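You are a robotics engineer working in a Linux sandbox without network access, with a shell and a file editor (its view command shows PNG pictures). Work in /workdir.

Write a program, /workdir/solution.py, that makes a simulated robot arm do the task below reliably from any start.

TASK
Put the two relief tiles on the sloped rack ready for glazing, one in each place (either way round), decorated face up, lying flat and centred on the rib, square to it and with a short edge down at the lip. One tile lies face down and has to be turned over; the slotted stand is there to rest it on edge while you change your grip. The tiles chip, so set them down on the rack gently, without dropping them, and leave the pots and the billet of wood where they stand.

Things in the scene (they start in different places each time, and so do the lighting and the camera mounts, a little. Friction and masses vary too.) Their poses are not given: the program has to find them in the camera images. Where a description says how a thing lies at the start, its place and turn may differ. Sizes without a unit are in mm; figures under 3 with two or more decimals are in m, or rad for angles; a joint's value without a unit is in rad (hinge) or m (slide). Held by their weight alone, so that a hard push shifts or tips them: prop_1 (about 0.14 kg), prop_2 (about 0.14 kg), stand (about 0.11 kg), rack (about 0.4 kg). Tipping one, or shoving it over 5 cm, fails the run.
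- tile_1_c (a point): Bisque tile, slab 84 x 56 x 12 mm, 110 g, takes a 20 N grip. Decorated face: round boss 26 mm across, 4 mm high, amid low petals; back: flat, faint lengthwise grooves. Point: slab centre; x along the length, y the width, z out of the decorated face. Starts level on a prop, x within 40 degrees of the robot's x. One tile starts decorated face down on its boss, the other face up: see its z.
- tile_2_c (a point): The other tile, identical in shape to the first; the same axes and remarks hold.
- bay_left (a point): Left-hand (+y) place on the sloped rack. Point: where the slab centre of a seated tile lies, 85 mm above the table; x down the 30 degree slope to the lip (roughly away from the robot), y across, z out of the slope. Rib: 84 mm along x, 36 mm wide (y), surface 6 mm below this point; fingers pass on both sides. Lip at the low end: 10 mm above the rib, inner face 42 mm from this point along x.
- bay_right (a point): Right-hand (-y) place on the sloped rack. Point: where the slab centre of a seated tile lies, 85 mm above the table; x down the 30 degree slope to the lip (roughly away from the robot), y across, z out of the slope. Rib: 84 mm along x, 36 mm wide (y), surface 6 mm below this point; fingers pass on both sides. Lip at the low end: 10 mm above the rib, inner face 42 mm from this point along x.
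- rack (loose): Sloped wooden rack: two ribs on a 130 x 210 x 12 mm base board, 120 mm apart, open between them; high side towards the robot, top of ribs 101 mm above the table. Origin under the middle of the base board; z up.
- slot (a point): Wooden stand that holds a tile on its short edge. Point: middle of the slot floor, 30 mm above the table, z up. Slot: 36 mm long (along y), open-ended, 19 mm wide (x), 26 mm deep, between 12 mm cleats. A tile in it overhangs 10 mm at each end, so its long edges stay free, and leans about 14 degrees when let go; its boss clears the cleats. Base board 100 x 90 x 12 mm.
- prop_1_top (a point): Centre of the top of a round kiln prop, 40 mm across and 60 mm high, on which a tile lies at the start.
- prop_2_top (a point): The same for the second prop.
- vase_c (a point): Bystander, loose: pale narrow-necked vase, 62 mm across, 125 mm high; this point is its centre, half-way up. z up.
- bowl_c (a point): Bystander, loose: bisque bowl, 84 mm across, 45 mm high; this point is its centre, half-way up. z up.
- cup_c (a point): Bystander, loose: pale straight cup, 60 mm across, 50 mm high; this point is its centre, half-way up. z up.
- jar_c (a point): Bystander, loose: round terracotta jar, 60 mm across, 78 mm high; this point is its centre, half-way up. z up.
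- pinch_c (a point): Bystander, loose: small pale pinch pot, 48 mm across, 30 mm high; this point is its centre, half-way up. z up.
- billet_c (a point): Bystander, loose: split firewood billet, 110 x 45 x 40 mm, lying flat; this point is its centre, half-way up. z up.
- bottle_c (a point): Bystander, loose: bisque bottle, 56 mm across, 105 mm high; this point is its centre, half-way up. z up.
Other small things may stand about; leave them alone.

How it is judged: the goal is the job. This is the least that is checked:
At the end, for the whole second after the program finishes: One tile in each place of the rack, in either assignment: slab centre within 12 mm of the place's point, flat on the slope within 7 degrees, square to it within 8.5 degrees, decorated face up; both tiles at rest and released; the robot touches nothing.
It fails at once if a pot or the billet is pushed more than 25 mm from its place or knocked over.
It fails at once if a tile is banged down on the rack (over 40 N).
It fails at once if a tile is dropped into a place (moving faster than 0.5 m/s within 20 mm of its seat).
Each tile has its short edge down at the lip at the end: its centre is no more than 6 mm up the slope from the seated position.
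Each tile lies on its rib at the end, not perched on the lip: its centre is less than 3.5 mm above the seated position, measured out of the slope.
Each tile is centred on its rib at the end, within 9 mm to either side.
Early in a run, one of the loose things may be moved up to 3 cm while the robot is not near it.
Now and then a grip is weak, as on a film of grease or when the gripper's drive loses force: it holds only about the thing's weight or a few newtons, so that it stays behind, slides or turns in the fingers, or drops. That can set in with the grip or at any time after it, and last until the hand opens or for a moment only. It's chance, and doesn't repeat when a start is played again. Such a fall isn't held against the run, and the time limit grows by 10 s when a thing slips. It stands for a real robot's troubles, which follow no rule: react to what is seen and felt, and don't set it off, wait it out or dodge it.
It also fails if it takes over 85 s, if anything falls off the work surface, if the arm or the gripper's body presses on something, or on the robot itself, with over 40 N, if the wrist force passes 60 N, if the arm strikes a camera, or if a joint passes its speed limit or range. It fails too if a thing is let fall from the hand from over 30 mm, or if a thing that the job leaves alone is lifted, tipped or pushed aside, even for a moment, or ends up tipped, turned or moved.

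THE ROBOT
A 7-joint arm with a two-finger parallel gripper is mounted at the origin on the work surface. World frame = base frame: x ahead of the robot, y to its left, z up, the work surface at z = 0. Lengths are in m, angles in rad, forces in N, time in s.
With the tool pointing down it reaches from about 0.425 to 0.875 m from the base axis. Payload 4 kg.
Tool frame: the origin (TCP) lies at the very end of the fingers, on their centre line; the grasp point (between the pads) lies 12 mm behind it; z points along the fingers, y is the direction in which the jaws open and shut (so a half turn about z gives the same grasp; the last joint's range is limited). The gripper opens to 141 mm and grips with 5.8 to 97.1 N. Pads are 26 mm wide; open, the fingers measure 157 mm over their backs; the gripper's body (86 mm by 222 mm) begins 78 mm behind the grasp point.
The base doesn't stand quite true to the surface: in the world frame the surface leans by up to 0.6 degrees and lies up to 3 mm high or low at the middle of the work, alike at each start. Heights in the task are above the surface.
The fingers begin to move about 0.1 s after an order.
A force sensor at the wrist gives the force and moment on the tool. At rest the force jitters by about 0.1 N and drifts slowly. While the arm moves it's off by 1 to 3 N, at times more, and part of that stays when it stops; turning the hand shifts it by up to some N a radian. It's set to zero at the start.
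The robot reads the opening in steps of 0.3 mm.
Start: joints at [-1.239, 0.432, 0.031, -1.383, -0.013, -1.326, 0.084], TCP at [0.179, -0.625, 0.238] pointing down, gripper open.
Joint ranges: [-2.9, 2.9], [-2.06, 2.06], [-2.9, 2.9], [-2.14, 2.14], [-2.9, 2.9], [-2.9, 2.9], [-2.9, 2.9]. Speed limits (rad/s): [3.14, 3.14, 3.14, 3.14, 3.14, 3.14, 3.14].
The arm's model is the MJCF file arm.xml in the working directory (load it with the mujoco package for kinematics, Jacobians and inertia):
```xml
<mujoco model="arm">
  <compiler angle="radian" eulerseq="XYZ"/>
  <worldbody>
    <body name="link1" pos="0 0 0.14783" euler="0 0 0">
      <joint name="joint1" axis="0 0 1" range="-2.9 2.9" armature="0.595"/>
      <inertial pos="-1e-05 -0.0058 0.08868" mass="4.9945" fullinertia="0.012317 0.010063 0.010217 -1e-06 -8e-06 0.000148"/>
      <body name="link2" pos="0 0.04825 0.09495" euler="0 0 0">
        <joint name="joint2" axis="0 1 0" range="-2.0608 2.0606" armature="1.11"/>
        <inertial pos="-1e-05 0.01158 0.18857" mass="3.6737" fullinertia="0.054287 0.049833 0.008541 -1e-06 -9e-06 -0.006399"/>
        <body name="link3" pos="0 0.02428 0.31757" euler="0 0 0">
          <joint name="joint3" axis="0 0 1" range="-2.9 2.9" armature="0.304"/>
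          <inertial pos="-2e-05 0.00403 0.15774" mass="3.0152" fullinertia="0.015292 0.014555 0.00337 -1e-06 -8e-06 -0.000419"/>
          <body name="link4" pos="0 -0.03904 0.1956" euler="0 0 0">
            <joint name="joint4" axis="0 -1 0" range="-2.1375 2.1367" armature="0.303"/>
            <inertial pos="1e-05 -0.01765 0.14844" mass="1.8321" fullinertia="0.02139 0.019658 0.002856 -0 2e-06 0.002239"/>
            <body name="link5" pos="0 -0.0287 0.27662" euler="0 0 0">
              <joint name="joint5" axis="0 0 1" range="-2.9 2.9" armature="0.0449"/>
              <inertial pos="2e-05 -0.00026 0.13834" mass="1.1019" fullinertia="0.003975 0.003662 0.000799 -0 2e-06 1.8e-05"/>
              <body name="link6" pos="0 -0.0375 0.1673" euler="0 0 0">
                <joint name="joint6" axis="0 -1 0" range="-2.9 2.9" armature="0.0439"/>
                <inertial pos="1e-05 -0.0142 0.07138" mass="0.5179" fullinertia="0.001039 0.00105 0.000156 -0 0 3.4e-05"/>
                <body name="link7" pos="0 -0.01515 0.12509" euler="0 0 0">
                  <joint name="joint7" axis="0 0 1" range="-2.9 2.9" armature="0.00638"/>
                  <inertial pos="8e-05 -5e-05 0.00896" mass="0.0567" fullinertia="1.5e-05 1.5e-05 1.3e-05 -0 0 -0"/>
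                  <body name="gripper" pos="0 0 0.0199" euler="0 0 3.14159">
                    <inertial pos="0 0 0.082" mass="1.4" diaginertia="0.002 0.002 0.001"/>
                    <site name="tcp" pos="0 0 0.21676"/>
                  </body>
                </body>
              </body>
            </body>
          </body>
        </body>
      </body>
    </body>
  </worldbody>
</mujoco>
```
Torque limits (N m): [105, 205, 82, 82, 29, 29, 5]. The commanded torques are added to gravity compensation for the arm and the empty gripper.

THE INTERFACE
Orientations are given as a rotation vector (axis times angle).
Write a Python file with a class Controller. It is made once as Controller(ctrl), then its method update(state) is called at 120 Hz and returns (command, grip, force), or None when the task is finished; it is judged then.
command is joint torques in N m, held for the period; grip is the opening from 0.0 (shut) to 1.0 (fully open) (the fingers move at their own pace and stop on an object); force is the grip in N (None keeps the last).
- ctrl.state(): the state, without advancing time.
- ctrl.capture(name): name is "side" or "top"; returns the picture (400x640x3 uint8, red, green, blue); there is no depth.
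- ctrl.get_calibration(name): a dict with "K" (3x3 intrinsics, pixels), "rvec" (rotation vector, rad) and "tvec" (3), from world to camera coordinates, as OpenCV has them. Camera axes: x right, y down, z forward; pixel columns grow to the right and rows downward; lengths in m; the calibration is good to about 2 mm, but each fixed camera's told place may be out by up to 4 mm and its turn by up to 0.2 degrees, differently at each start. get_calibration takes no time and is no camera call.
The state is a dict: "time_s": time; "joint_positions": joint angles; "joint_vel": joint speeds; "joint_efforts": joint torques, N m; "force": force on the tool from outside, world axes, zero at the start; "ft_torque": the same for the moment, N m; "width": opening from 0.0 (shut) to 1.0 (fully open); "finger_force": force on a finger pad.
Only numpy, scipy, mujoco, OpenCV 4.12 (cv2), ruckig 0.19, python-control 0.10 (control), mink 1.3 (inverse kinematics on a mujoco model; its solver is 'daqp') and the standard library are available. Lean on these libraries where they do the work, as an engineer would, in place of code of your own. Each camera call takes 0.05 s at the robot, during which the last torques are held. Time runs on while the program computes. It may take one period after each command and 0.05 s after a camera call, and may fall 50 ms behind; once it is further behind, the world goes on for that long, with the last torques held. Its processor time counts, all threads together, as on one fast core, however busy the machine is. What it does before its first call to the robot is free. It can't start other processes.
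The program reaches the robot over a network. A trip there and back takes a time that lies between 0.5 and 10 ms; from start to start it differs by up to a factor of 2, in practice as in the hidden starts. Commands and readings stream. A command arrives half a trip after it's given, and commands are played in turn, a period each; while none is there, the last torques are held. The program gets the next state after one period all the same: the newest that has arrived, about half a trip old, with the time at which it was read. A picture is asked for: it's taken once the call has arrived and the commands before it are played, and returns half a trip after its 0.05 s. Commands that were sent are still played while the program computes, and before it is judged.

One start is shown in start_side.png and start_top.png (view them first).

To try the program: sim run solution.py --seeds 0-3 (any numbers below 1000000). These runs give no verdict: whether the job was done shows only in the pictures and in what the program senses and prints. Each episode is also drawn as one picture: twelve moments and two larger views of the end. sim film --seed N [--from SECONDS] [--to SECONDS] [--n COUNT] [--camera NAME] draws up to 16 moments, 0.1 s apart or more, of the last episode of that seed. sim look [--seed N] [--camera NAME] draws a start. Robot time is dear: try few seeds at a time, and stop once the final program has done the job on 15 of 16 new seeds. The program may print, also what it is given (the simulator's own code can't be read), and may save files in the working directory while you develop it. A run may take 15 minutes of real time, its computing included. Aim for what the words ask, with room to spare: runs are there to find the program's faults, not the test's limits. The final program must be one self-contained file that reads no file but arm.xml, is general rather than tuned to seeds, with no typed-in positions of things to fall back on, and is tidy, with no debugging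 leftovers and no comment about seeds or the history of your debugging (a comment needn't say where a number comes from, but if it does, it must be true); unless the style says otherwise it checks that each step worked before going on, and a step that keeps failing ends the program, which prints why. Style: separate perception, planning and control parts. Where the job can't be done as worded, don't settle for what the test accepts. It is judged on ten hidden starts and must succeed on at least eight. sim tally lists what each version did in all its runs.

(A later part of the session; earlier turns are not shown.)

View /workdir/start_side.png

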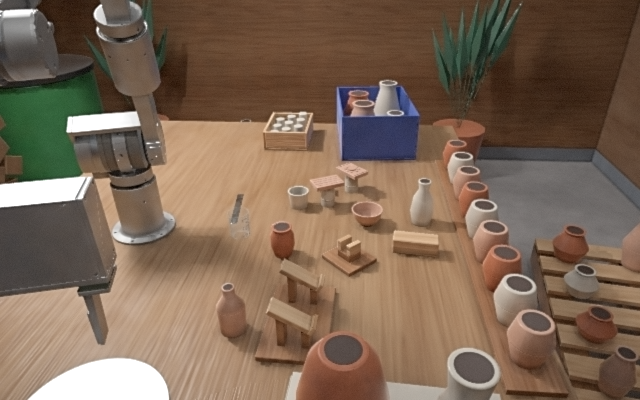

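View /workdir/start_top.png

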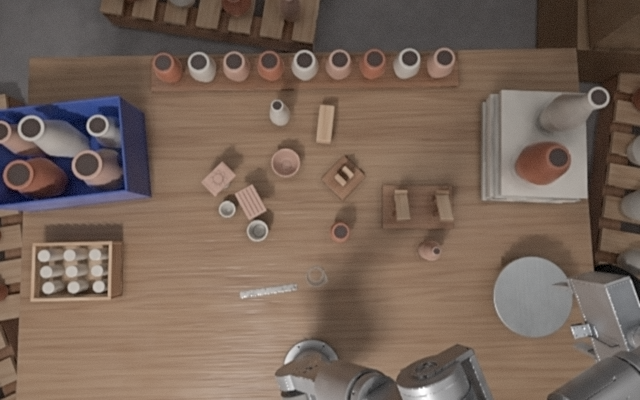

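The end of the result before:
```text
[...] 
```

```bash
cd /workdir; cat > /tmp/b.py <<'E'
import sys; sys.path.insert(0,'dev')
from common import *
VS=[load(s) for s in (0,1,2,3,4,6)]
def crate(x):
    a,b,h,t=x
    return BoxShape([box((-a,a),(s*(b-t),s*b),(0,h)) for s in(1,-1)]+[box((s*(a-t),s*a),(-b,b),(0,h)) for s in(1,-1)],.02)
def pot(x): return RoundShape([(x[0]-150,x[1]),(x[0]-90,x[2]),(x[0]-45,x[3]),(x[0],x[4])],x[5])
ims=[]
for f,x,p in((crate,np.array([129,170,154,5.]),shift(.62,.657)@turn(z=.085)),(pot,np.array([248,45,60,52,30,22.]),shift(.561,-.615))):
    for st in(5,2,1):
        for j in range(len(x)):
            ds=np.arange(-3,4)*st*(.2 if x[j]<10 else 1)
            x[j]+=ds[np.argmax([np.mean([fit(f(x+np.eye(len(x))[j]*d),p@shift(y=(x[1]+d*(j==1)-170)*MM*(f is crate)),vs,blurs=(2,1)).score for vs in VS]) for d in ds])]
    for vs in VS[:2]:
        F=fit(f(x),p@shift(y=(x[1]-170)*MM*(f is crate)),vs,blurs=(2,1));print(x,F.pose[:3,3],yaw(F.pose),F.score)
        ims+=[crop(v,[(f(x),F.pose)],F.pose[:3,3]+UP*.15,80,3) for v in vs]
cv2.imwrite('pics/z1.png',grid(ims,4))
E
OMP_NUM_THREADS=1 python /tmp/b.py
```

View /workdir/pics/z1.png

```text
[129.  181.  157.    0.8] [ 0.619  0.662 -0.004] 5.661603477244546 0.7817120814522375
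[129.  181.  157.    0.8] [ 0.621  0.667 -0.004] 5.367836772447354 0.8120494661082677
[246.  36.  57.  53.  22.  22.] [ 0.56  -0.621  0.005] -0.005366439392845081 0.8267218947557236
[246.  36.  57.  53.  22.  22.] [ 0.56  -0.615 -0.   ] -0.0005684112610673325 0.835677778320726
```

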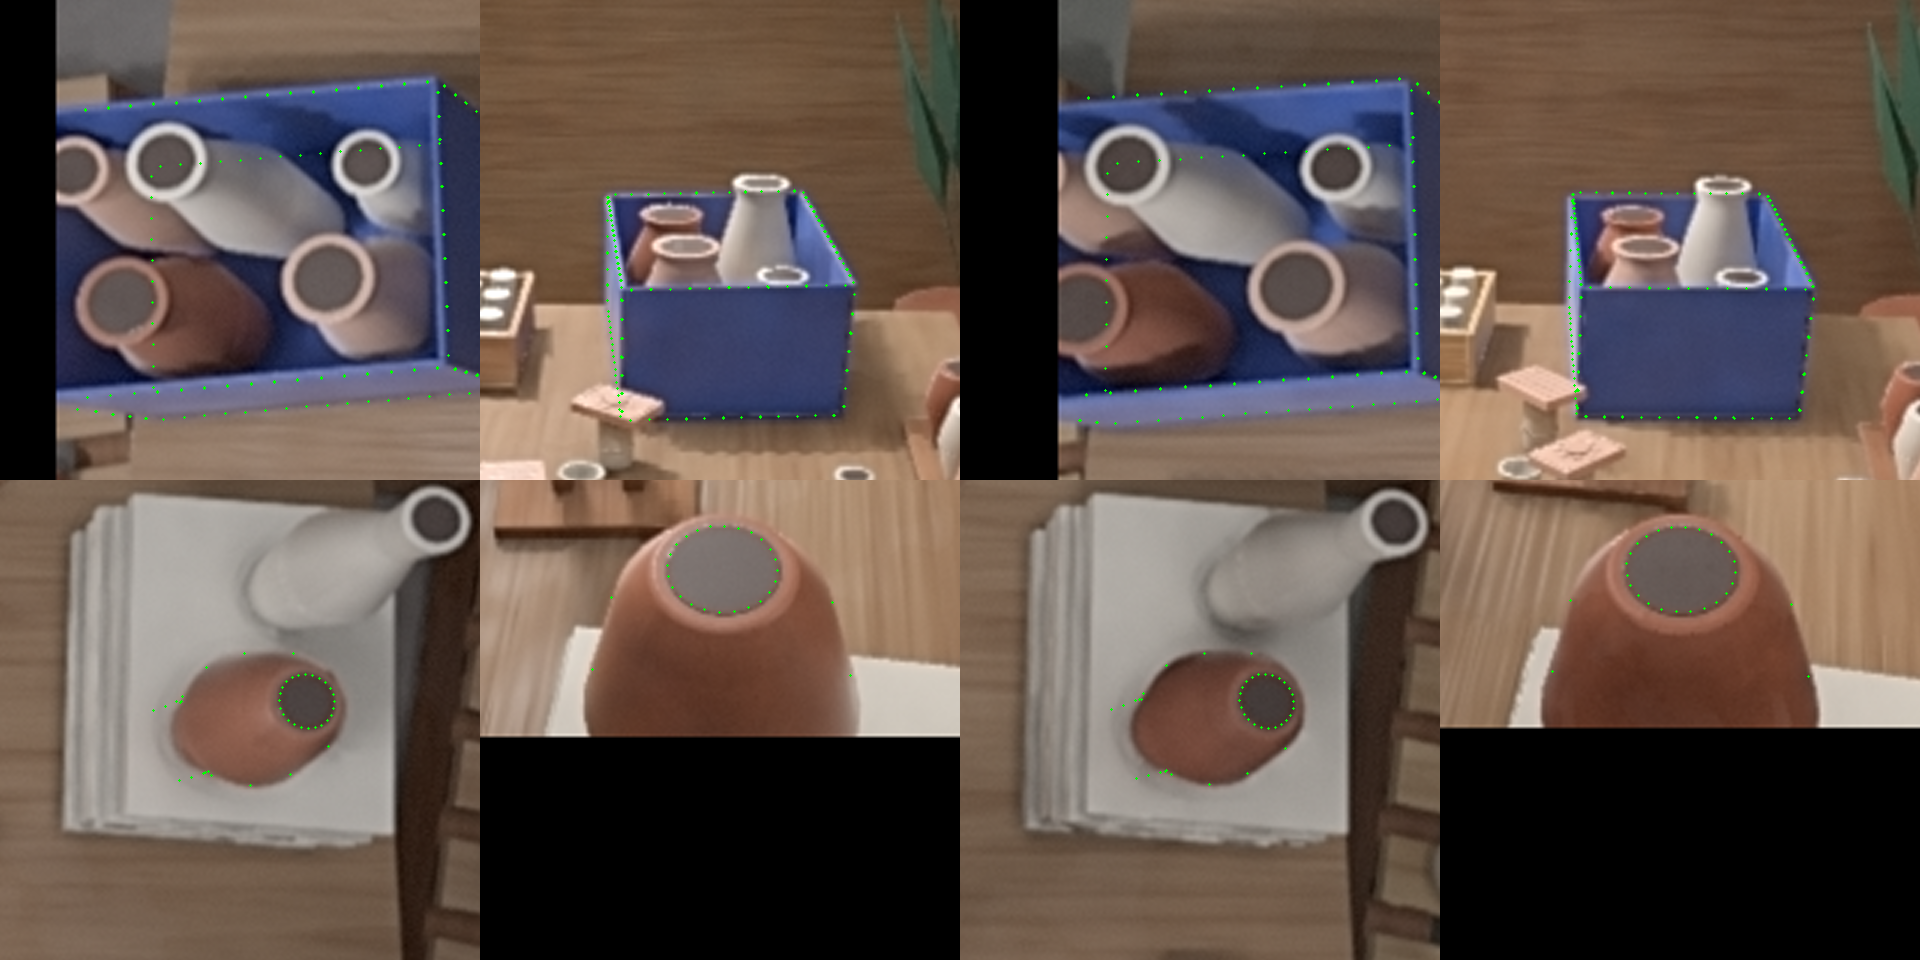

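```bash
cd /workdir; python - <<'E'
def sub(f,a,b):
    s=open(f).read(); assert a in s,(f,a); open(f,'w').write(s.replace(a,b))
f='src/b_shapes.py'
sub(f,'''# The gripper, in''','''# Tall things that stand next to the work area; sizes measured in the cameras' pictures.
FURNITURE = {
    "crate": BoxShape([box((-129, 129), (-181, 181), (0, 156))], 18 * MM),
    "big pot": RoundShape([(96, 38), (156, 58), (200, 53), (246, 29)], 22),
}

# The gripper, in''')
sub(f,"z = np.linspace(0.08, 0.92, 10) * self.height","z = np.linspace(self.profile[0, 0], self.height, 12)[1:-1]")
sub(f,"        self.boxes = boxes\n","        self.boxes = boxes\n        self.hulls = [corners(b) for b in boxes]\n")
sub(f,"        self.rim = Edges","        self.hulls = [np.vstack([ring * r + z * UP for z, r in self.profile])]\n        self.rim = Edges")
sub(f,"        self.radius = self.profile[:, 1].max()\n","")
sub(f,"def hidden(",'''def corners(b):
    return apply(b.pose, np.array(list(itertools.product((-1, 1), repeat=3))) * b.half)


def hidden(''')
sub(f,"box((-24, 24), (-90, 90), (-107, -88))","box((-26, 26), (-80, 80), (-107, -88))")
f='src/c_perc.py'
s=open(f).read()
a=s.index("    cell, layer, border");b=s.index("    levels =")
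s=s[:a]+'''    cell, layer = 3 * MM, 10 * MM
    template = shape.edges(np.eye(4), 50 * UP)
    keep = ~hidden(template.points + 0.6 * MM * UP, 50 * UP, [Box(b.pose, b.half + 0.5 * MM) for b in shape.boxes])
    points, tangents = template.points[keep], template.tangents[keep]
    border = int(np.hypot(*points[:, :2].T).max() / cell) + 1
    xs, ys = (np.arange(low - border * cell, high + border * cell, cell) for low, high in area)
    middle = shift(xs.mean(), ys.mean(), height)
'''+s[b:]
open(f,'w').write(s)
sub(f,'''    maps = {level: cv2.split(view.sample(view.direction, view.camera.project(grid + level * layer * UP)))
            for level in set(levels)}
''','''    maps = {}
    for level in set(levels):
        to_world = np.array([[0, cell, xs[0]], [cell, 0, ys[0]], [0, 0, level * layer], [0, 0, 1]])
        to_picture = view.camera.matrix @ inverse(view.camera.pose)[:3] @ to_world
        maps[level] = cv2.split(cv2.warpPerspective(view.direction, to_picture, (len(ys), len(xs)),
                                                    flags=cv2.INTER_LINEAR | cv2.WARP_INVERSE_MAP))
''')
sub(f,"(-0.52, 0.52))\n","(-0.52, 0.52))\nBENCH_AREA = ((0.20, 0.83), (-0.80, 0.80))\n")
sub(f,"**BYSTANDERS,\n","**BYSTANDERS, **FURNITURE,\n")
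sub(f,"RECOGNISED = 0.33","RECOGNISED = 0.25")
sub(f,"turn(b, -a)\n",'''turn(b, -a)
        for name, shape in FURNITURE.items():
            yaws = [0.0] if isinstance(shape, RoundShape) else np.arange(-15, 16, 1.5) * DEG
            guesses = search(shape, views[0], 0, yaws, BENCH_AREA)
            found = best_of(fit(shape, pose, views, blurs=(3, 1)) for pose in guesses)
            if found.score > 2 * RECOGNISED:
                self.poses[name] = found.pose
''')
sub(f,"([0.0], 8)","([0.0], 10)")
f='src/d_plan.py'
s=open(f).read()
a=s.index("# Space round the work");b=s.index("def arch(")
s=s[:a]+'''# Low things outside the work area are not looked for, so the space there counts as filled.
KEEP_OUT = ([corners(box((830, 1000), (-800, 800), (0, 110)))]
            + [corners(box((0, 830), (side * 530, side * 800), (0, 110))) for side in (1, -1)]
            + RoundShape([(0, 310), (70, 310)], 0).hulls)


class Collisions:
    """Distances between the robot and the scene, from convex outlines of both."""

    RANGE = 50 * MM
    # The outlines of the arm and the gripper's body are less sure than the fingers', so their gaps count less.
    ROUGH_SHARE = 0.45

    def __init__(self):
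        spec = mujoco.MjSpec.from_file("arm.xml")

        def add(body, hulls, hits=0, hit_by=0):
            for hull in hulls:
                mesh = spec.add_mesh(name=f"hull {len(spec.meshes)}", uservert=hull.ravel())
                body.add_geom(type=mujoco.mjtGeom.mjGEOM_MESH, meshname=mesh.name,
                              contype=hits, conaffinity=hit_by, margin=self.RANGE * bool(hits))

        scene, shoulder = 1, 2
        for link, outline in LINKS.items():
            if link in ("link1", "link2"):
                add(spec.body(link), map(corners, outline), hit_by=shoulder)
            else:
                add(spec.body(link), map(corners, outline), hits=scene)
        parts = {"hand": HAND.boxes + HAND_FITTINGS + placed(HAND_FITTINGS[:1], turn(z=np.pi)),
                 "left finger": finger_boxes(0)[:3], "right finger": finger_boxes(0)[3:], "load": TILE.boxes}
        for name, outline in parts.items():
            body = spec.body("gripper").add_body(pos=spec.site("tcp").pos).add_body(name=name)
            add(body, map(corners, outline), hits=scene | shoulder)
        add(spec.worldbody, KEEP_OUT, hit_by=scene)
        table = [corners(box((0, 1000), (-800, 800), (-50, 0)))]
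        for name, hulls in {"table": table, **{name: shape.hulls for name, shape in SHAPES.items()}}.items():
            add(spec.worldbody.add_body(name=name, mocap=True), hulls, hit_by=scene)
        self.model = spec.compile()
        self.model.opt.disableflags |= mujoco.mjtDisableBit.mjDSBL_MULTICCD
        self.model.body_sameframe[:] = 0
        self.data = mujoco.MjData(self.model)
        self.exact = np.isin(self.model.geom_bodyid, [self.model.body(name).id for name in parts if name != "hand"])
        self.loaded = self.model.geom_bodyid == self.model.body("load").id

    def arrange(self, scene, without=None, load=None):
        """Lay out the scene, less one thing; load is the pose of a held tile in the tool frame."""
        self.data.mocap_pos[:] = -10 * UP
        for name, pose in {"table": scene.table, **scene.poses}.items():
            if name != without:
                index = self.model.body(name).mocapid[0]
                self.data.mocap_quat[index], self.data.mocap_pos[index] = np.split(mink.SE3.from_matrix(pose).wxyz_xyz, [4])
        self.model.geom_contype[self.loaded] = load is not None
        if load is not None:
            body = self.model.body("load")
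            body.quat, body.pos = np.split(mink.SE3.from_matrix(load).wxyz_xyz, [4])

    def gap(self, path, opening):
        """The least gap along joint waypoints."""
        self.model.body("left finger").pos[1] = opening / 2
        self.model.body("right finger").pos[1] = -opening / 2
        least = self.RANGE * self.ROUGH_SHARE
        for q in path:
            self.data.qpos[:] = q
            mujoco.mj_kinematics(self.model, self.data)
            mujoco.mj_collision(self.model, self.data)
            share = np.where(self.exact[self.data.contact.geom].any(axis=1), 1, self.ROUGH_SHARE)
            least = (self.data.contact.dist * share).min(initial=least)
        return least

    def free_path(self, start, goal, opening):
        """The lowest arch from start to goal that keeps well away from everything."""
        needed = 0.8 * self.gap([start, goal], opening)
        for lift in (0, 0.06, 0.12, 0.2, 0.3, 0.45, 0.6):
            path = arch(start, goal, lift)
            if self.gap(path, opening) >= needed:
                return path
        raise StepFailed("there is no free path")


'''+s[b:]
a=s.index("def free_path(start");b=s.index("def place_pose")
s=s[:a]+s[b:]
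open(f,'w').write(s)
sub(f,'''    def __init__(self, arm, scene, tile):
        self.arm, self.scene, self.tile = arm, scene, tile
        self.clearances = [Clearance(scene, tile, opening) for opening in self.OPENINGS]
''','''    def __init__(self, arm, collisions, scene, tile):
        self.arm, self.collisions, self.scene, self.tile = arm, collisions, scene, tile
''')
sub(f,'''        rest, chains =''','''        self.collisions.arrange(self.scene, self.tile)
        rest, chains =''')
s=open(f).read()
a=s.index("        q = self.arm.solve(tool, spare");b=s.index("    def picks")
s=s[:a]+'''        if tilt > self.STEEPEST:
            return None
        for q in self.arm.postures(tool):
            path = self.arm.line(q, shift(z=self.HOVER + max(0, 50 * MM - tool[2, 3])) @ tool)
            if path is not None:
                break
        else:
            return None
        strain = (tilt / (45 * DEG)) ** 2 + 0.5 * q[2] ** 2 + 0.3 * q[4] ** 2
        options = []
        for rank, opening in enumerate(self.OPENINGS):
            gap = self.collisions.gap(path, opening)
            if gap > 2 * MM:
                options.append(Visit(path, opening, strain + 1.5 * rank + max(0, 9 * MM - gap) / MM))
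        return min(options, key=lambda v: v.cost, default=None)

'''+s[b:]
a=s.index("    def solve(");b=s.index("        self.configuration.update(seed)")
s=s[:a]+'''    def postures(self, tool):
        """Joint angles for a tool pose. Swinging the elbow out lets the wrist come closer to the base."""
        wrist = apply(tool, -0.362 * UP)
        if not 0.34 < np.linalg.norm(wrist - 0.243 * UP) < 0.97:
            return
        heading = np.arctan2(wrist[1], wrist[0])
        facing = np.array([heading, 0, 0, 0, 0, 0, heading - np.arctan2(tool[0, 1], -tool[1, 1])])
        for seed in self.SEEDS:
            q = self.solve(tool, seed + facing, spare=True)
            if q is not None:
                yield q

    def solve(self, tool, seed, spare=False):
        """Joint angles near the seed for a tool pose, or None; spare leaves room for later corrections."""
'''+s[b:]
s=s.replace("    READY = np.array([0.0, 0.5, 0.0, -1.5, 0.0, -1.14, 0.0])","    SEEDS = np.array([[0.0, 0.5, 0.0, -1.5, 0.0, -1.14, 0.0], [0.9, 0.9, -1.0, -2.0, 1.2, -0.9, -0.3]])")
open(f,'w').write(s)
E
sed -i 's/Planner(arm,sc,k)/Planner(arm,col,sc,k)/; s/arm=Arm()/arm=Arm();col=Collisions()/; s/print(s,{k\[:6\].*$/print(s,round(min(sc.scores.values()),2),[sc.poses[k][:2,3] for k in FURNITURE if k in sc.poses],end="")/' dev/d4.py; OMP_NUM_THREADS=1 python dev/d4.py
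```

```text
0 0.58 [array([0.619, 0.66 ]), array([ 0.712, -0.737])]    up {0: 10, 1: 10}  t 2.6 1.4
1 0.57 [array([0.62 , 0.665]), array([ 0.56 , -0.615])]    up {0: 10, 1: 10}     0 24 [(-60, 30), (-45, 15)] [ 0.4 -0.8  0.2 -0.4]     1 24 [(-45, -45), (30, 30)] [ 0.3  0.2 -0.8 -0.2]  t 2.5 2.2
2 0.56 [array([0.624, 0.663]), array([ 0.562, -0.622])]     0 30 [(-60, 30), (-38, 22)] [ 0.1 -1.1  0.1  0.1]     1 30 [(-60, 30), (-38, 22)] [ 0.1 -1.1  0.1  0.1]    up {0: 10, 1: 10}  t 2.6 2.0
3 0.47 [array([0.618, 0.661]), array([ 0.714, -0.738])]    up {0: 10, 1: 10}     0 25 [(60, -30), (37, 22)] [-1.1  0.1 -0.3 -0.8]     1 24 [(60, -30), (30, 30)] [-1.1  0.1  0.  -0.5]  t 2.6 2.1
4 0.51 [array([0.618, 0.661]), array([ 0.707, -0.73 ])]    up {0: 10, 1: 10}     0 36 [(-60, -30), (0, 0), (-37, 22)] [ 0.3  0.1 -0.3 -0.3  0.1 -1.1]     1 34 [(-60, -30), (0, 0), (-30, 30)] [ 0.3  0.1 -0.3 -0.3  0.1 -0.3]  t 2.9 1.9
5 0.52 [array([0.62 , 0.658]), array([ 0.559, -0.618])]    up {0: 10, 1: 10}     0 24 [(30, -60), (23, 38)] [-0.8  0.1 -0.5  0.1]     1 24 [(30, -60), (23, 38)] [-0.8  0.1 -0.5  0.4]  t 2.0 2.0
6 0.55 [array([0.618, 0.66 ]), array([ 0.561, -0.62 ])]    up {0: 10, 1: 10}     0 24 [(-67, 22), (-38, 22)] [ 0.4 -0.4 -0.  -0.4]     1 24 [(-45, -45), (22, 37)] [ 0.3 -0.  -0.4 -0.3]  t 2.3 2.0
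7 0.42 [array([0.616, 0.659]), array([ 0.716, -0.736])]     0 27 [(-45, -45), (15, 45)] [ 0.3  0.1 -1.2 -0.5]     1 25 [(-45, -45), (15, 45)] [ 0.3  0.1 -1.2  0.5]    up {0: 11, 1: 11}  t 2.3 2.0
8 0.52 [array([0.62, 0.66]), array([ 0.559, -0.621])]     0 26 [(-60, -30), (22, 37)] [ 0.3  0.  -1.4 -0.6]     1 24 [(-60, -30), (15, 45)] [ 0.3  0.  -0.6  0.2]    up {0: 10, 1: 10}  t 2.4 2.8
9 0.39 [array([0.621, 0.664]), array([ 0.714, -0.732])]     0 23 [(-45, -45), (23, 37)] [ 0.3  0.2 -0.6  0.1]     1 23 [(-45, -45), (23, 37)] [ 0.3  0.2 -0.6  0.3]    up {0: 10, 1: 10}  t 2.4 1.8
10 0.48 [array([0.617, 0.661]), array([ 0.709, -0.731])]     0 24 [(30, -60), (30, 30)] [-0.1  0.2 -0.5 -0.2]     1 23 [(30, -60), (30, 30)] [-0.1  0.2 -0.5  0.2]    up {0: 10, 1: 10}  t 2.6 2.5
11 0.41 [array([0.616, 0.66 ]), array([0.562, 0.528])]    up {0: 10, 1: 10}  t 2.6 1.6
12 0.48 [array([0.617, 0.664]), array([ 0.559, -0.615])]     1 25 [(38, -52), (8, 52)] [ 0.1  0.1 -0.9  0.6]    up {0: 10, 1: 10}  t 2.7 2.1
13 0.47 [array([0.622, 0.666]), array([ 0.714, -0.733])]    up {0: 10, 1: 10}  t 2.6 1.5
14 0.52 [array([0.617, 0.665]), array([ 0.56 , -0.617])]    up {0: 10, 1: 10}     0 34 [(38, -52), (0, 0), (-37, 23)] [-0.6 -0.1 -0.6 -0.6 -0.1 -0.1]     1 26 [(38, -52), (8, 53)] [-0.6 -0.1 -1.  -0.9]  t 2.6 2.0
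15 0.47 [array([0.618, 0.662]), array([ 0.713, -0.736])]    up {0: 10, 1: 10}  t 2.4 1.1
16 0.52 [array([0.616, 0.657]), array([ 0.71 , -0.742])]    up {0: 10, 1: 10}     0 24 [(-52, 38), (-45, 15)] [ 0.2 -0.9  0.2 -0.7]     1 24 [(-45, -45), (38, 22)] [ 0.2  0.2 -0.9 -0.2]  t 2.7 2.9
17 0.4 [array([0.618, 0.665]), array([ 0.706, -0.733])]     0 33 [(-45, -45), (0, 0), (-38, 22)] [ 0.2  0.1 -0.1 -0.1  0.1  0.1]     1 24 [(-45, -45), (7, 52)] [ 0.2  0.1 -0.6  0.2]    up {0: 10, 1: 10}  t 2.5 1.3
18 0.49 [array([0.619, 0.66 ]), array([ 0.709, -0.732])]     0 24 [(-45, -45), (15, 45)] [ 0.2  0.1 -0.5  0.1]     1 24 [(-45, -45), (15, 45)] [ 0.2  0.1 -0.5  0.5]    up {0: 10, 1: 10}  t 2.5 1.7
19 0.55 [array([0.618, 0.664]), array([ 0.563, -0.613])]     0 34 [(38, -52), (15, -15), (-45, 15)] [-0.4  0.1 -0.5 -0.   0.  -0. ]     1 25 [(38, -52), (23, 37)] [-0.4  0.1 -1.   0.2]    up {0: 10, 1: 10}  t 2.3 2.2
20 0.42 [array([0.618, 0.661]), array([ 0.715, -0.741])]     0 26 [(53, -38), (30, 30)] [-1.   0.2 -0.5  0. ]     1 26 [(53, -38), (30, 30)] [-1.   0.2 -0.5  0.2]    up {0: 10, 1: 10}  t 2.6 2.3
21 0.3 [array([0.624, 0.669]), array([ 0.718, -0.733])]     0 33 [(38, -52), (8, -7), (-37, 23)] [-0.3 -0.  -0.6 -0.1 -0.  -0.1]     1 25 [(38, -52), (15, 45)] [-0.3 -0.  -1.2  0.4]    up {0: 10, 1: 10}  t 2.4 1.7
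22 0.46 [array([0.617, 0.66 ]), array([ 0.711, -0.735])]     0 34 [(-45, -45), (15, -15), (-38, 23)] [ 0.2  0.  -0.7 -0.   0.  -0.1]     1 25 [(-45, -45), (15, 45)] [ 0.2  0.  -0.7 -0.9]    up {0: 10, 1: 10}  t 2.7 2.1
23 0.44 [array([0.621, 0.659]), array([ 0.56 , -0.619])]     0 34 [(-45, -45), (8, -7), (-45, 15)] [ 0.3  0.1 -1.1 -0.   0.1 -0.2]     1 34 [(-45, -45), (8, -7), (-37, 22)] [ 0.3  0.1 -1.1 -0.   0.   0.1]    up {0: 10, 1: 10}  t 2.6 1.9
24 0.56 [array([0.615, 0.667]), array([ 0.56 , -0.617])]     0 35 [(38, -52), (23, -22), (-45, 15)] [ 0.4  0.1 -1.1  0.   0.1 -0.4]     1 25 [(38, -52), (23, 38)] [ 0.4  0.1 -1.1 -0.7]    up {0: 10, 1: 10}  t 2.2 2.1
25 0.34 [array([0.613, 0.658]), array([ 0.712, -0.731])]    up {0: 10, 1: 10}     1 25 [(-30, -60), (8, 53)] [ 0.2  0.1 -1.1 -0.2]  t 2.6 1.3
26 0.5 [array([0.618, 0.662]), array([ 0.704, -0.733])]     0 24 [(-45, -45), (30, 30)] [ 0.2  0.1 -0.6 -0.1]     1 23 [(-45, -45), (22, 37)] [ 0.2  0.1 -0.3  0.4]    up {0: 10, 1: 10}  t 2.6 2.0
27 0.46 [array([0.621, 0.659]), array([ 0.721, -0.741])]    up {0: 10, 1: 10}  t 2.6 1.8
28 0.54 [array([0.615, 0.665]), array([ 0.56 , -0.615])]    up {0: 10, 1: 10}     1 24 [(30, -60), (30, 31)] [-0.1  0.2 -0.8 -0.7]  t 2.5 2.4
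29 0.57 [array([0.619, 0.659]), array([ 0.715, -0.734])]     0 26 [(30, -60), (15, 45)] [-0.6  0.1 -1.  -0.9]     1 25 [(30, -60), (15, 45)] [-0.6  0.1 -1.   0.5]    up {0: 10, 1: 10}  t 2.8 1.6
30 0.52 [array([0.614, 0.656]), array([ 0.558, -0.62 ])]    up {0: 10, 1: 10}     0 25 [(38, -53), (15, 46)] [-0.3  0.1 -1.1 -0.5]     1 25 [(38, -53), (7, 53)] [-0.3  0.1 -0.5  0.1]  t 2.8 2.0
31 0.26 [array([0.622, 0.663]), array([ 0.716, -0.733])]    up {0: 10, 1: 10}     0 33 [(-30, -60), (0, 0), (-37, 23)] [ 0.2  0.2 -0.2 -0.2  0.1 -0.3]     1 33 [(-30, -60), (0, 0), (-37, 23)] [ 0.2  0.2 -0.2 -0.2  0.1  0.1]  t 2.9 2.4
32 0.51 [array([0.618, 0.667])]     0 24 [(-68, 22), (-38, 23)] [ 0.4 -0.5  0.1 -0.1]     1 24 [(-45, -45), (22, 38)] [ 0.3  0.1 -0.5  0.1]    up {0: 10, 1: 10}  t 2.8 1.9
33 0.52 [array([0.62 , 0.662]), array([0.568, 0.53 ])]    up {0: 10, 1: 10}     0 27 [(23, -67), (23, 37)] [-1.2  0.1 -1.1 -0.9]     1 25 [(23, -67), (15, 45)] [-1.2  0.1 -0.6  0.4]  t 3.0 2.8
34 0.45 [array([0.619, 0.657]), array([ 0.561, -0.618])]    up {0: 10, 1: 10}     0 27 [(-53, 38), (-30, 30)] [ 0.1 -0.7  0.1 -0.2]     1 27 [(-53, 38), (-22, 38)] [ 0.1 -0.7  0.1  0.4]  t 2.9 3.4
35 0.53 [array([0.619, 0.664]), array([ 0.713, -0.738])]    up {0: 10, 1: 10}     1 26 [(23, -67), (8, 52)] [-0.8  0.1 -0.7 -0.9]  t 2.6 1.7
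36 0.34 [array([0.616, 0.657]), array([ 0.714, -0.74 ])]     0 24 [(-45, -45), (30, 30)] [ 0.3  0.2 -0.9  0.1]     1 23 [(-45, -45), (23, 37)] [ 0.3  0.2 -0.6  0.4]    up {0: 10, 1: 10}  t 1.9 1.9
37 0.44 [array([0.618, 0.663]), array([ 0.715, -0.733])]     0 26 [(-45, -45), (8, 52)] [ 0.2  0.1 -0.7 -0.9]     1 25 [(-45, -45), (8, 52)] [ 0.2  0.1 -0.7  0.4]    up {0: 10, 1: 10}  t 2.4 1.9
38 0.45 [array([0.621, 0.659]), array([ 0.719, -0.735])]     0 31 [(-68, 23), (-37, 23)] [ 0.3 -1.6  0.1 -0.3]     1 25 [(-53, -37), (15, 45)] [ 0.2  0.1 -0.9 -0.6]    up {0: 10, 1: 10}  t 2.5 2.4
39 0.44 [array([0.619, 0.66 ]), array([ 0.715, -0.741])]     0 24 [(37, -53), (22, 37)] [ 0.   0.1 -0.7 -0.2]     1 24 [(37, -53), (22, 37)] [ 0.   0.1 -0.7  0.4]    up {0: 10, 1: 10}  t 2.8 2.7
```

```bash
cd /workdir; cat > dev/ed.py <<'E'
def sub(f,a,b):
    s=open(f).read(); assert a in s,(f,a); open(f,'w').write(s.replace(a,b))
def span(f,a,b,new):
    s=open(f).read(); i=s.index(a); j=s.index(b,i) if b else len(s); open(f,'w').write(s[:i]+new+s[j:])
A,B,C,D,E,F=['/workdir/src/'+n+'.py' for n in('a_head','b_shapes','c_perc','d_plan','e_ctrl','f_task')]
E
PYTHONPATH=dev python - <<'E'
from ed import *
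span(D,"    # Tighter than","    SEEDS",'''    LIMITS = np.array([2.7, 1.9, 2.7, 2.10, 2.7, 2.45, 2.8])
''')
sub(D,"min_distance_from_limits=0.04 * spare","min_distance_from_limits=0.04 * spare")
span(D,"    def postures","    def solve",'''    def postures(self, tool):
        """Joint angles for a tool pose. Swinging the elbow out lets the wrist come closer to the base."""
        wrist = apply(tool, -self.WRIST_TO_TOOL * UP)
        if not self.WRIST_REACH[0] < np.linalg.norm(wrist - self.SHOULDER) < self.WRIST_REACH[1]:
            return
        for seed in self.SEEDS.copy():
            seed[0] += np.arctan2(wrist[1], wrist[0])
            twist = inverse(self.tool_pose(seed)) @ tool
            seed[6] = np.clip(np.arctan2(twist[1, 0] - twist[0, 1], twist[0, 0] + twist[1, 1]), -2.6, 2.6)
            q = self.solve(tool, seed, spare=True)
            if q is not None:
                yield q

''')
sub(D,"-0.9, -0.3]])\n","-0.9, 0.0]])\n    SHOULDER, WRIST_TO_TOOL, WRIST_REACH = 0.243 * UP, 0.362, (0.36, 0.96)\n")
sub(D,"(0.25, 0.5, 0.75, 1.0)","(1 / 3, 2 / 3, 1.0)")
span(D,"\n    def wrist_turns","\n\n# Low things","")
sub(D," + placed(HAND_FITTINGS[:1], turn(z=np.pi))","")
span(D,"def place_pose",None,'''# Places for a tile: a bay's number, or upright in the slot, facing one way or the other.
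SLOTS = ("slot +x", "slot -x")


def place_pose(scene, place):
    if place in SLOTS:
        upright = shift(z=SLOT_FLOOR + TILE_LENGTH / 2) @ turn(y=np.pi / 2)
        return scene.poses["stand"] @ turn(z=np.pi * SLOTS.index(place)) @ upright
    return scene.poses["rack"] @ BAYS[place]


def tilt(tool):
    return np.arccos(np.clip(-tool[2, 2], -1, 1))


# path: joint waypoints straight up from where the tile rests; opening: of the jaws on that path.
Visit = namedtuple("Visit", "path opening cost")
# grip: the tool's pose in the tile's frame, once that frame is turned by relabel (a half turn or none).
Transfer = namedtuple("Transfer", "relabel grip pick place put")
Chain = namedtuple("Chain", "cost transfers")


class Planner:
    """Finds the cheapest chain of transfers that gets a tile face up into each bay.

    The jaws always take the tile across its width, near its middle. A grip is then just an
    angle: 0 from the decorated face, 90 degrees from the -x end, 180 from the back.
    """

    ANGLES = np.arange(0, 181, 7.5) * DEG
    STEEPEST = 69 * DEG
    HOVER = 75 * MM
    OPENINGS = (78 * MM, 67 * MM)
    TRANSFER_COST = 10.0
    NO_CHAIN = Chain(np.inf, [])

    def __init__(self, arm, collisions, scene, tile):
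        self.arm, self.collisions, self.scene, self.tile = arm, collisions, scene, tile
        self.visits, self.chains = {}, {}

    def plan(self, q, bays):
        """The chain for each of the bays, with the arm starting at q."""
        self.collisions.arrange(self.scene, self.tile)
        rest = self.scene.poses[self.tile]
        rises = np.array([6, 9, 12, 15] if rest[2, 3] < 30 * MM else [0, 7]) * MM
        relabels = [np.eye(4), turn(z=np.pi)]
        self.extend(Chain(0, []), q, rest, bays, relabels, rises)
        if not self.chains:
            self.extend(Chain(0, []), q, rest, SLOTS, relabels, rises)
            for places, slot in itertools.product((SLOTS, bays), SLOTS):
                if slot in self.chains:
                    chain = self.chains[slot]
                    self.extend(chain, chain.transfers[-1].put.path[-1], place_pose(self.scene, slot), places)
        return {bay: self.chains.get(bay, self.NO_CHAIN) for bay in bays}

    def extend(self, before, q, rest, places, relabels=(np.eye(4),), rises=(0,)):
        """Add a transfer from rest to the chain before, and keep the cheapest chain to each place."""
        options = []
        for relabel, rise, angle, spin in itertools.product(relabels, rises, self.ANGLES, (0, np.pi)):
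            tile = rest @ relabel
            grip = shift(*tile[2, :3] * rise) @ turn(y=np.pi - angle) @ turn(z=spin) @ shift(z=PAD_DEPTH)
            for place in places if tilt(tile @ grip) < self.STEEPEST else ():
                tools = tile @ grip, place_pose(self.scene, place) @ grip
                if tilt(tools[1]) < self.STEEPEST:
                    cost = self.TRANSFER_COST + 0.3 * rise / MM + sum((tilt(t) / (45 * DEG)) ** 2 for t in tools)
                    options.append((before.cost + cost, relabel, grip, place, tools))
        for cost, relabel, grip, place, tools in sorted(options, key=lambda option: option[0]):
            best = self.chains.get(place, self.NO_CHAIN).cost
            if cost < best - 0.5 and (put := self.visit(tools[1])) and (pick := self.visit(tools[0])):
                travel = abs(pick.path[-1] - q).max() + 2 * abs(put.path[-1] - pick.path[-1]).max()
                cost += pick.cost + put.cost + 0.3 * travel
                if cost < best:
                    self.chains[place] = Chain(cost, before.transfers + [Transfer(relabel, grip, pick, place, put)])

    def visit(self, tool):
        """How to come down to a tool pose, or None if it is out of reach or obstructed."""
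        key = tuple(np.round(tool, 5).ravel())
        if key not in self.visits:
            above = shift(z=self.HOVER + max(0, 50 * MM - tool[2, 3])) @ tool
            paths = (self.arm.line(q, above) for q in self.arm.postures(tool))
            self.visits[key] = next((self.rate(path) for path in paths if path is not None), None)
        return self.visits[key]

    def rate(self, path):
        options = []
        for rank, opening in enumerate(self.OPENINGS):
            gap = self.collisions.gap(path, opening)
            if gap > 1.5 * MM:
                twisted = 0.5 * path[0, 2] ** 2 + 0.3 * path[0, 4] ** 2
                options.append(Visit(path, opening, twisted + 1.5 * rank + max(0, 9 - gap / MM) ** 2 / 5))
            if gap > 9 * MM:
                break
        return min(options, key=lambda visit: visit.cost, default=None)


''')
sub(B,"(246, 29)","(246, 27)")
sub(C,"yaws = [0.0] if isinstance(shape, RoundShape) else np.arange(-15, 16, 1.5) * DEG","yaws, count = ([0.0], 16) if isinstance(shape, RoundShape) else (np.arange(-15, 16, 1.5) * DEG, 3)")
sub(C,"yaws, BENCH_AREA)","yaws, BENCH_AREA, count)")
E
sed -i 's/plan(\[0,1\])/plan(arm.SEEDS[0],[0,1])/; s/round(c)/round(float(c),0)/g; s/v.path\[0\]\[2\]/v.path[0][6]/' dev/d4.py; OMP_NUM_THREADS=1 python dev/d4.py
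```

```text
0 0.58 [array([0.619, 0.66 ]), array([ 0.559, -0.621])]     0 38.0 [(-45, -45), (-7, 8), (-45, 15)] [ 0.2 -2.8 -2.8  0.1  0.2 -0.9]     1 28.0 [(-45, -45), (15, 45)] [ 0.2 -2.8 -0.3  0.9]    up {0: 12.0, 1: 12.0}  t 2.8 1.6
1 0.57 [array([0.62 , 0.665]), array([ 0.56 , -0.616])]    up {0: 11.0, 1: 11.0}     0 27.0 [(-60, 30), (-45, 15)] [ 0.9 -0.4  0.3 -0.6]     1 26.0 [(-60, 30), (-38, 22)] [ 0.9 -0.4  0.2 -0.9]  t 2.8 1.2
2 0.56 [array([0.624, 0.663]), array([ 0.562, -0.621])]     0 26.0 [(-60, 30), (-38, 22)] [ 0.1 -0.8  0.2 -0.9]     1 26.0 [(-60, 30), (-38, 22)] [ 0.1 -0.8  0.2 -1. ]    up {0: 11.0, 1: 11.0}  t 2.8 1.3
3 0.47 [array([0.618, 0.661]), array([ 0.56 , -0.624])]    up {0: 11.0, 1: 11.0}     0 27.0 [(60, 30), (-38, 22)] [-1.4 -0.8 -0.1 -1. ]     1 26.0 [(60, 30), (-38, 22)] [-1.4 -0.8 -0.1 -0.9]  t 2.8 1.5
4 0.51 [array([0.618, 0.661]), array([ 0.559, -0.617])]    up {0: 11.0, 1: 11.0}     0 39.0 [(38, -52), (0, 0), (-52, 7)] [ 0.8  0.4  0.5 -2.6  0.4 -0.5]     1 39.0 [(38, -52), (0, 0), (-45, 15)] [ 0.8  0.4  0.5 -2.6  0.4 -0.8]  t 2.8 1.7
5 0.52 [array([0.62 , 0.658]), array([ 0.559, -0.62 ])]    up {0: 11.0, 1: 11.0}     0 28.0 [(-45, -45), (15, 45)] [ 0.2  2.8 -0.4  1. ]     1 27.0 [(-45, -45), (15, 45)] [ 0.2  2.8 -0.4  1.3]  t 2.8 1.6
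6 0.55 [array([0.618, 0.66 ]), array([ 0.561, -0.617])]    up {0: 11.0, 1: 11.0}     0 26.0 [(-67, 22), (-38, 22)] [ 0.8 -1.1 -0.2 -0.7]     1 26.0 [(-67, 22), (-30, 30)] [ 0.8 -1.1 -0.2 -1.2]  t 2.8 1.4
7 0.42 [array([0.616, 0.659]), array([ 0.557, -0.619])]     0 28.0 [(30, -60), (15, 45)] [ 1.3  0.1 -0.8  1. ]     1 28.0 [(30, -60), (15, 45)] [ 1.3  0.1 -0.8  1.3]    up {0: 13.0, 1: 13.0}  t 2.8 1.6
8 0.52 [array([0.62, 0.66]), array([ 0.56, -0.62])]     0 29.0 [(30, -60), (22, 37)] [ 0.7  0.  -1.3  1.4]     1 27.0 [(30, -60), (15, 45)] [ 0.7  0.  -0.5  1.1]    up {0: 11.0, 1: 12.0}  t 2.9 2.0
9 0.39 [array([0.621, 0.664]), array([ 0.559, -0.616])]     0 26.0 [(30, -60), (15, 44)] [1.2 0.4 0.6 0.9]     1 27.0 [(30, -60), (23, 37)] [1.2 0.4 0.3 1.4]    up {0: 11.0, 1: 11.0}  t 2.9 1.7
10 0.48 [array([0.617, 0.661]), array([ 0.559, -0.618])]     0 27.0 [(-52, 38), (-37, 22)] [ 0.  -1.3  0.2 -0.5]     1 27.0 [(30, -60), (23, 37)] [-0.3  0.2  0.2  1.7]    up {0: 11.0, 1: 11.0}  t 2.9 2.1
11 0.41 [array([0.616, 0.66 ]), array([ 0.556, -0.615])]     0 38.0 [(-45, -45), (0, 0), (-38, 22)] [ 0.2  2.8  2.7 -0.4 -0.1 -1. ]     1 30.0 [(-45, -45), (7, 52)] [ 0.2  2.8 -0.9  0.9]    up {0: 11.0, 1: 11.0}  t 2.9 1.2
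12 0.48 [array([0.617, 0.664]), array([ 0.56 , -0.616])]     0 38.0 [(38, -52), (0, 0), (-37, 22)] [-0.3  0.1  0.   2.5  0.1 -0.8]     1 27.0 [(38, -52), (0, 60)] [-0.3  0.1  0.   0.6]    up {0: 12.0, 1: 12.0}  t 2.8 1.9
13 0.47 [array([0.622, 0.666]), array([ 0.56 , -0.617])]    up {0: 11.0, 1: 11.0}     0 29.0 [(-52, -38), (0, 60)] [ 0.1  2.8 -0.3  0.6]     1 29.0 [(-52, -38), (0, 60)] [ 0.1  2.8 -0.3  0.9]  t 2.9 1.3
14 0.52 [array([0.617, 0.665]), array([ 0.56 , -0.617])]    up {0: 11.0, 1: 11.0}     0 38.0 [(30, -60), (-7, 8), (-37, 23)] [ 0.7 -0.2 -0.5  1.9  2.8  2.5]     1 29.0 [(30, -60), (8, 53)] [ 0.7 -0.2 -1.2  0.8]  t 2.8 1.8
15 0.47 [array([0.618, 0.662]), array([ 0.56 , -0.616])]     0 40.0 [(-38, -52), (0, 0), (-45, 16)] [-0.1 -2.8  0.1  2.6  0.2 -0.6]     1 40.0 [(-38, -52), (0, 0), (-37, 23)] [-0.1 -2.8  0.1  2.6  0.2 -0.9]    up {0: 11.0, 1: 12.0}  t 2.9 1.6
16 0.52 [array([0.616, 0.657]), array([ 0.557, -0.62 ])]    up {0: 11.0, 1: 11.0}     0 27.0 [(-52, 38), (-45, 15)] [ 0.1  0.4  0.5 -0.7]     1 27.0 [(-52, 38), (-45, 15)] [ 0.1  0.4  0.5 -0.7]  t 3.0 1.5
17 0.4 [array([0.618, 0.665]), array([ 0.556, -0.618])]     0 38.0 [(37, -53), (0, 0), (-38, 22)] [-1.2 -2.7 -2.6  0.6  0.4 -0.8]     1 27.0 [(37, -53), (7, 52)] [-1.2 -2.7 -2.7 -2.3]    up {0: 12.0, 1: 12.0}  t 2.9 1.8
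18 0.49 [array([0.619, 0.66 ]), array([ 0.561, -0.618])]     0 27.0 [(37, -53), (15, 45)] [1.2 0.3 0.2 1.1]     1 28.0 [(37, -53), (15, 45)] [1.2 0.3 0.2 1.4]    up {0: 11.0, 1: 11.0}  t 2.8 1.8
19 0.55 [array([0.618, 0.664]), array([ 0.563, -0.613])]     0 38.0 [(30, -60), (-7, 8), (-37, 22)] [ 0.4 -0.  -0.1  2.8  2.8  2. ]     1 27.0 [(30, -60), (15, 45)] [ 0.4 -0.  -0.6  1. ]    up {0: 12.0, 1: 12.0}  t 2.9 1.8
20 0.42 [array([0.618, 0.661]), array([ 0.562, -0.622])]     0 28.0 [(53, -38), (22, 37)] [0.3 0.3 0.5 1.3]     1 28.0 [(53, -38), (22, 37)] [0.3 0.3 0.5 1.5]    up {0: 12.0, 1: 11.0}  t 2.9 2.7
21 0.3 [array([0.624, 0.669]), array([ 0.564, -0.619])]     0 38.0 [(38, -52), (0, 0), (-37, 23)] [ 0.3 -0.1 -0.4  2.8  2.8  2. ]     1 28.0 [(38, -52), (15, 45)] [ 0.3 -0.1 -1.4  1.1]    up {0: 11.0, 1: 12.0}  t 2.8 1.6
22 0.46 [array([0.617, 0.66 ]), array([ 0.555, -0.618])]     0 38.0 [(-45, -45), (0, 0), (-38, 23)] [ 0.4  2.8  2.8 -0.1 -0.1 -0.2]     1 29.0 [(-45, -45), (15, 45)] [ 0.4  2.8 -0.7  1.1]    up {0: 11.0, 1: 11.0}  t 2.7 1.3
23 0.44 [array([0.621, 0.659]), array([ 0.559, -0.617])]     0 39.0 [(30, -60), (-7, 8), (-45, 15)] [ 1.4  0.2  0.2  2.5  0.1 -0.6]     1 39.0 [(30, -60), (-7, 8), (-37, 22)] [ 1.4  0.2  0.2  2.5  0.1 -1. ]    up {0: 11.0, 1: 12.0}  t 2.8 1.5
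24 0.56 [array([0.615, 0.667]), array([ 0.56 , -0.617])]     0 39.0 [(30, -60), (-7, 8), (-45, 15)] [-0.6  0.1  0.1  2.8  2.8  2.4]     1 28.0 [(30, -60), (23, 38)] [-0.6  0.1 -1.   1.1]    up {0: 11.0, 1: 12.0}  t 2.7 1.5
25 0.34 [array([0.613, 0.658]), array([ 0.558, -0.617])]    up {0: 11.0, 1: 11.0}     0 39.0 [(30, -60), (-7, 8), (-37, 23)] [ 1.2  0.1  0.1  2.4  0.1 -1.1]     1 28.0 [(30, -60), (0, 60)] [ 1.2  0.1 -0.   0.6]  t 2.7 1.6
26 0.5 [array([0.618, 0.662]), array([ 0.558, -0.622])]     0 26.0 [(-68, 22), (-30, 30)] [ 0.7 -0.3  0.  -1.1]     1 26.0 [(-68, 22), (-30, 30)] [ 0.7 -0.3  0.  -1.1]    up {0: 11.0, 1: 11.0}  t 2.8 1.1
27 0.46 [array([0.621, 0.659]), array([ 0.562, -0.621])]     0 39.0 [(30, -60), (-7, 8), (-37, 23)] [-1.   0.2  0.2  2.5  0.1  0. ]     1 39.0 [(30, -60), (-7, 8), (-37, 23)] [-1.   0.2  0.2  2.5  0.1 -0.3]    up {0: 11.0, 1: 11.0}  t 2.8 1.4
28 0.54 [array([0.615, 0.665]), array([ 0.56 , -0.616])]    up {0: 11.0, 1: 11.0}     0 39.0 [(30, -60), (-7, 8), (-52, 8)] [-0.3  0.3  0.2 -2.8  0.3 -0.4]     1 27.0 [(30, -60), (30, 31)] [-0.3  0.3 -0.4  1.4]  t 2.6 2.2
29 0.57 [array([0.619, 0.659]), array([ 0.56 , -0.619])]     0 28.0 [(30, -60), (15, 45)] [ 1.3  0.2 -0.3  1. ]     1 28.0 [(30, -60), (15, 45)] [ 1.3  0.2 -0.3  1.2]    up {0: 12.0, 1: 12.0}  t 2.8 2.2
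30 0.52 [array([0.614, 0.656]), array([ 0.559, -0.62 ])]    up {0: 11.0, 1: 11.0}     0 28.0 [(38, -53), (15, 46)] [-0.2  0.1 -0.6  1.1]     1 27.0 [(38, -53), (7, 53)] [-0.2  0.1 -0.1  0.7]  t 2.9 2.2
31 0.26 [array([0.622, 0.663]), array([ 0.562, -0.617])]    up {0: 11.0, 1: 11.0}     0 38.0 [(30, -60), (0, 0), (-37, 23)] [ 1.2  0.4  0.5 -2.6  0.4 -0.6]     1 38.0 [(30, -60), (0, 0), (-37, 23)] [ 1.2  0.4  0.5 -2.6  0.4 -0.7]  t 2.5 2.0
32 0.51 [array([0.618, 0.667]), array([ 0.561, -0.616])]     0 26.0 [(-68, 22), (-38, 23)] [ 0.8  0.1  0.2 -0.6]     1 26.0 [(-68, 22), (-30, 30)] [ 0.8  0.1  0.2 -1.1]    up {0: 11.0, 1: 12.0}  t 2.7 1.5
33 0.52 [array([0.62 , 0.662]), array([ 0.558, -0.622])]    up {0: 12.0, 1: 12.0}     0 29.0 [(-45, -45), (23, 37)] [ 0.2  2.8 -1.   1. ]     1 28.0 [(-45, -45), (8, 52)] [ 0.2  2.8 -0.   0.9]  t 2.7 1.3
34 0.45 [array([0.619, 0.657]), array([ 0.561, -0.621])]    up {0: 11.0, 1: 11.0}     0 26.0 [(-53, 38), (-30, 30)] [ 0.3  0.3  0.4 -1.5]     1 26.0 [(-53, 38), (-30, 30)] [ 0.3  0.3  0.4 -1.3]  t 2.8 1.3
35 0.53 [array([0.619, 0.664]), array([ 0.56 , -0.623])]    up {0: 11.0, 1: 11.0}     0 40.0 [(-37, -52), (0, 0), (-45, 15)] [ 0.2 -2.8  0.1  2.5  0.1 -0.8]     1 29.0 [(-37, -52), (8, 52)] [ 0.2 -2.8 -0.2  0.7]  t 2.9 1.4
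36 0.34 [array([0.616, 0.657]), array([ 0.557, -0.62 ])]     0 26.0 [(-68, 23), (-30, 30)] [ 0.7  0.8  0.4 -0.5]     1 26.0 [(-68, 23), (-30, 30)] [ 0.7  0.8  0.4 -0.8]    up {0: 12.0, 1: 12.0}  t 2.7 1.4
37 0.44 [array([0.618, 0.663]), array([ 0.562, -0.62 ])]     0 29.0 [(30, -60), (8, 52)] [-1.2 -2.8  0.   1. ]     1 29.0 [(30, -60), (8, 52)] [-1.2 -2.8  0.   0.7]    up {0: 12.0, 1: 12.0}  t 2.6 1.5
38 0.45 [array([0.621, 0.659]), array([ 0.564, -0.616])]     0 33.0 [(-68, 23), (-37, 23)] [ 0.5 -0.3  0.4 -0.8]     1 28.0 [(-53, -37), (15, 45)] [ 0.5 -2.7 -2.7 -2.2]    up {0: 11.0, 1: 11.0}  t 2.8 1.9
39 0.44 [array([0.619, 0.66 ]), array([ 0.562, -0.619])]     0 27.0 [(37, -53), (22, 37)] [-0.5 -0.  -0.9  1.8]     1 27.0 [(37, -53), (15, 45)] [-0.5 -0.  -0.3  1.1]    up {0: 11.0, 1: 11.0}  t 2.9 2.0
```

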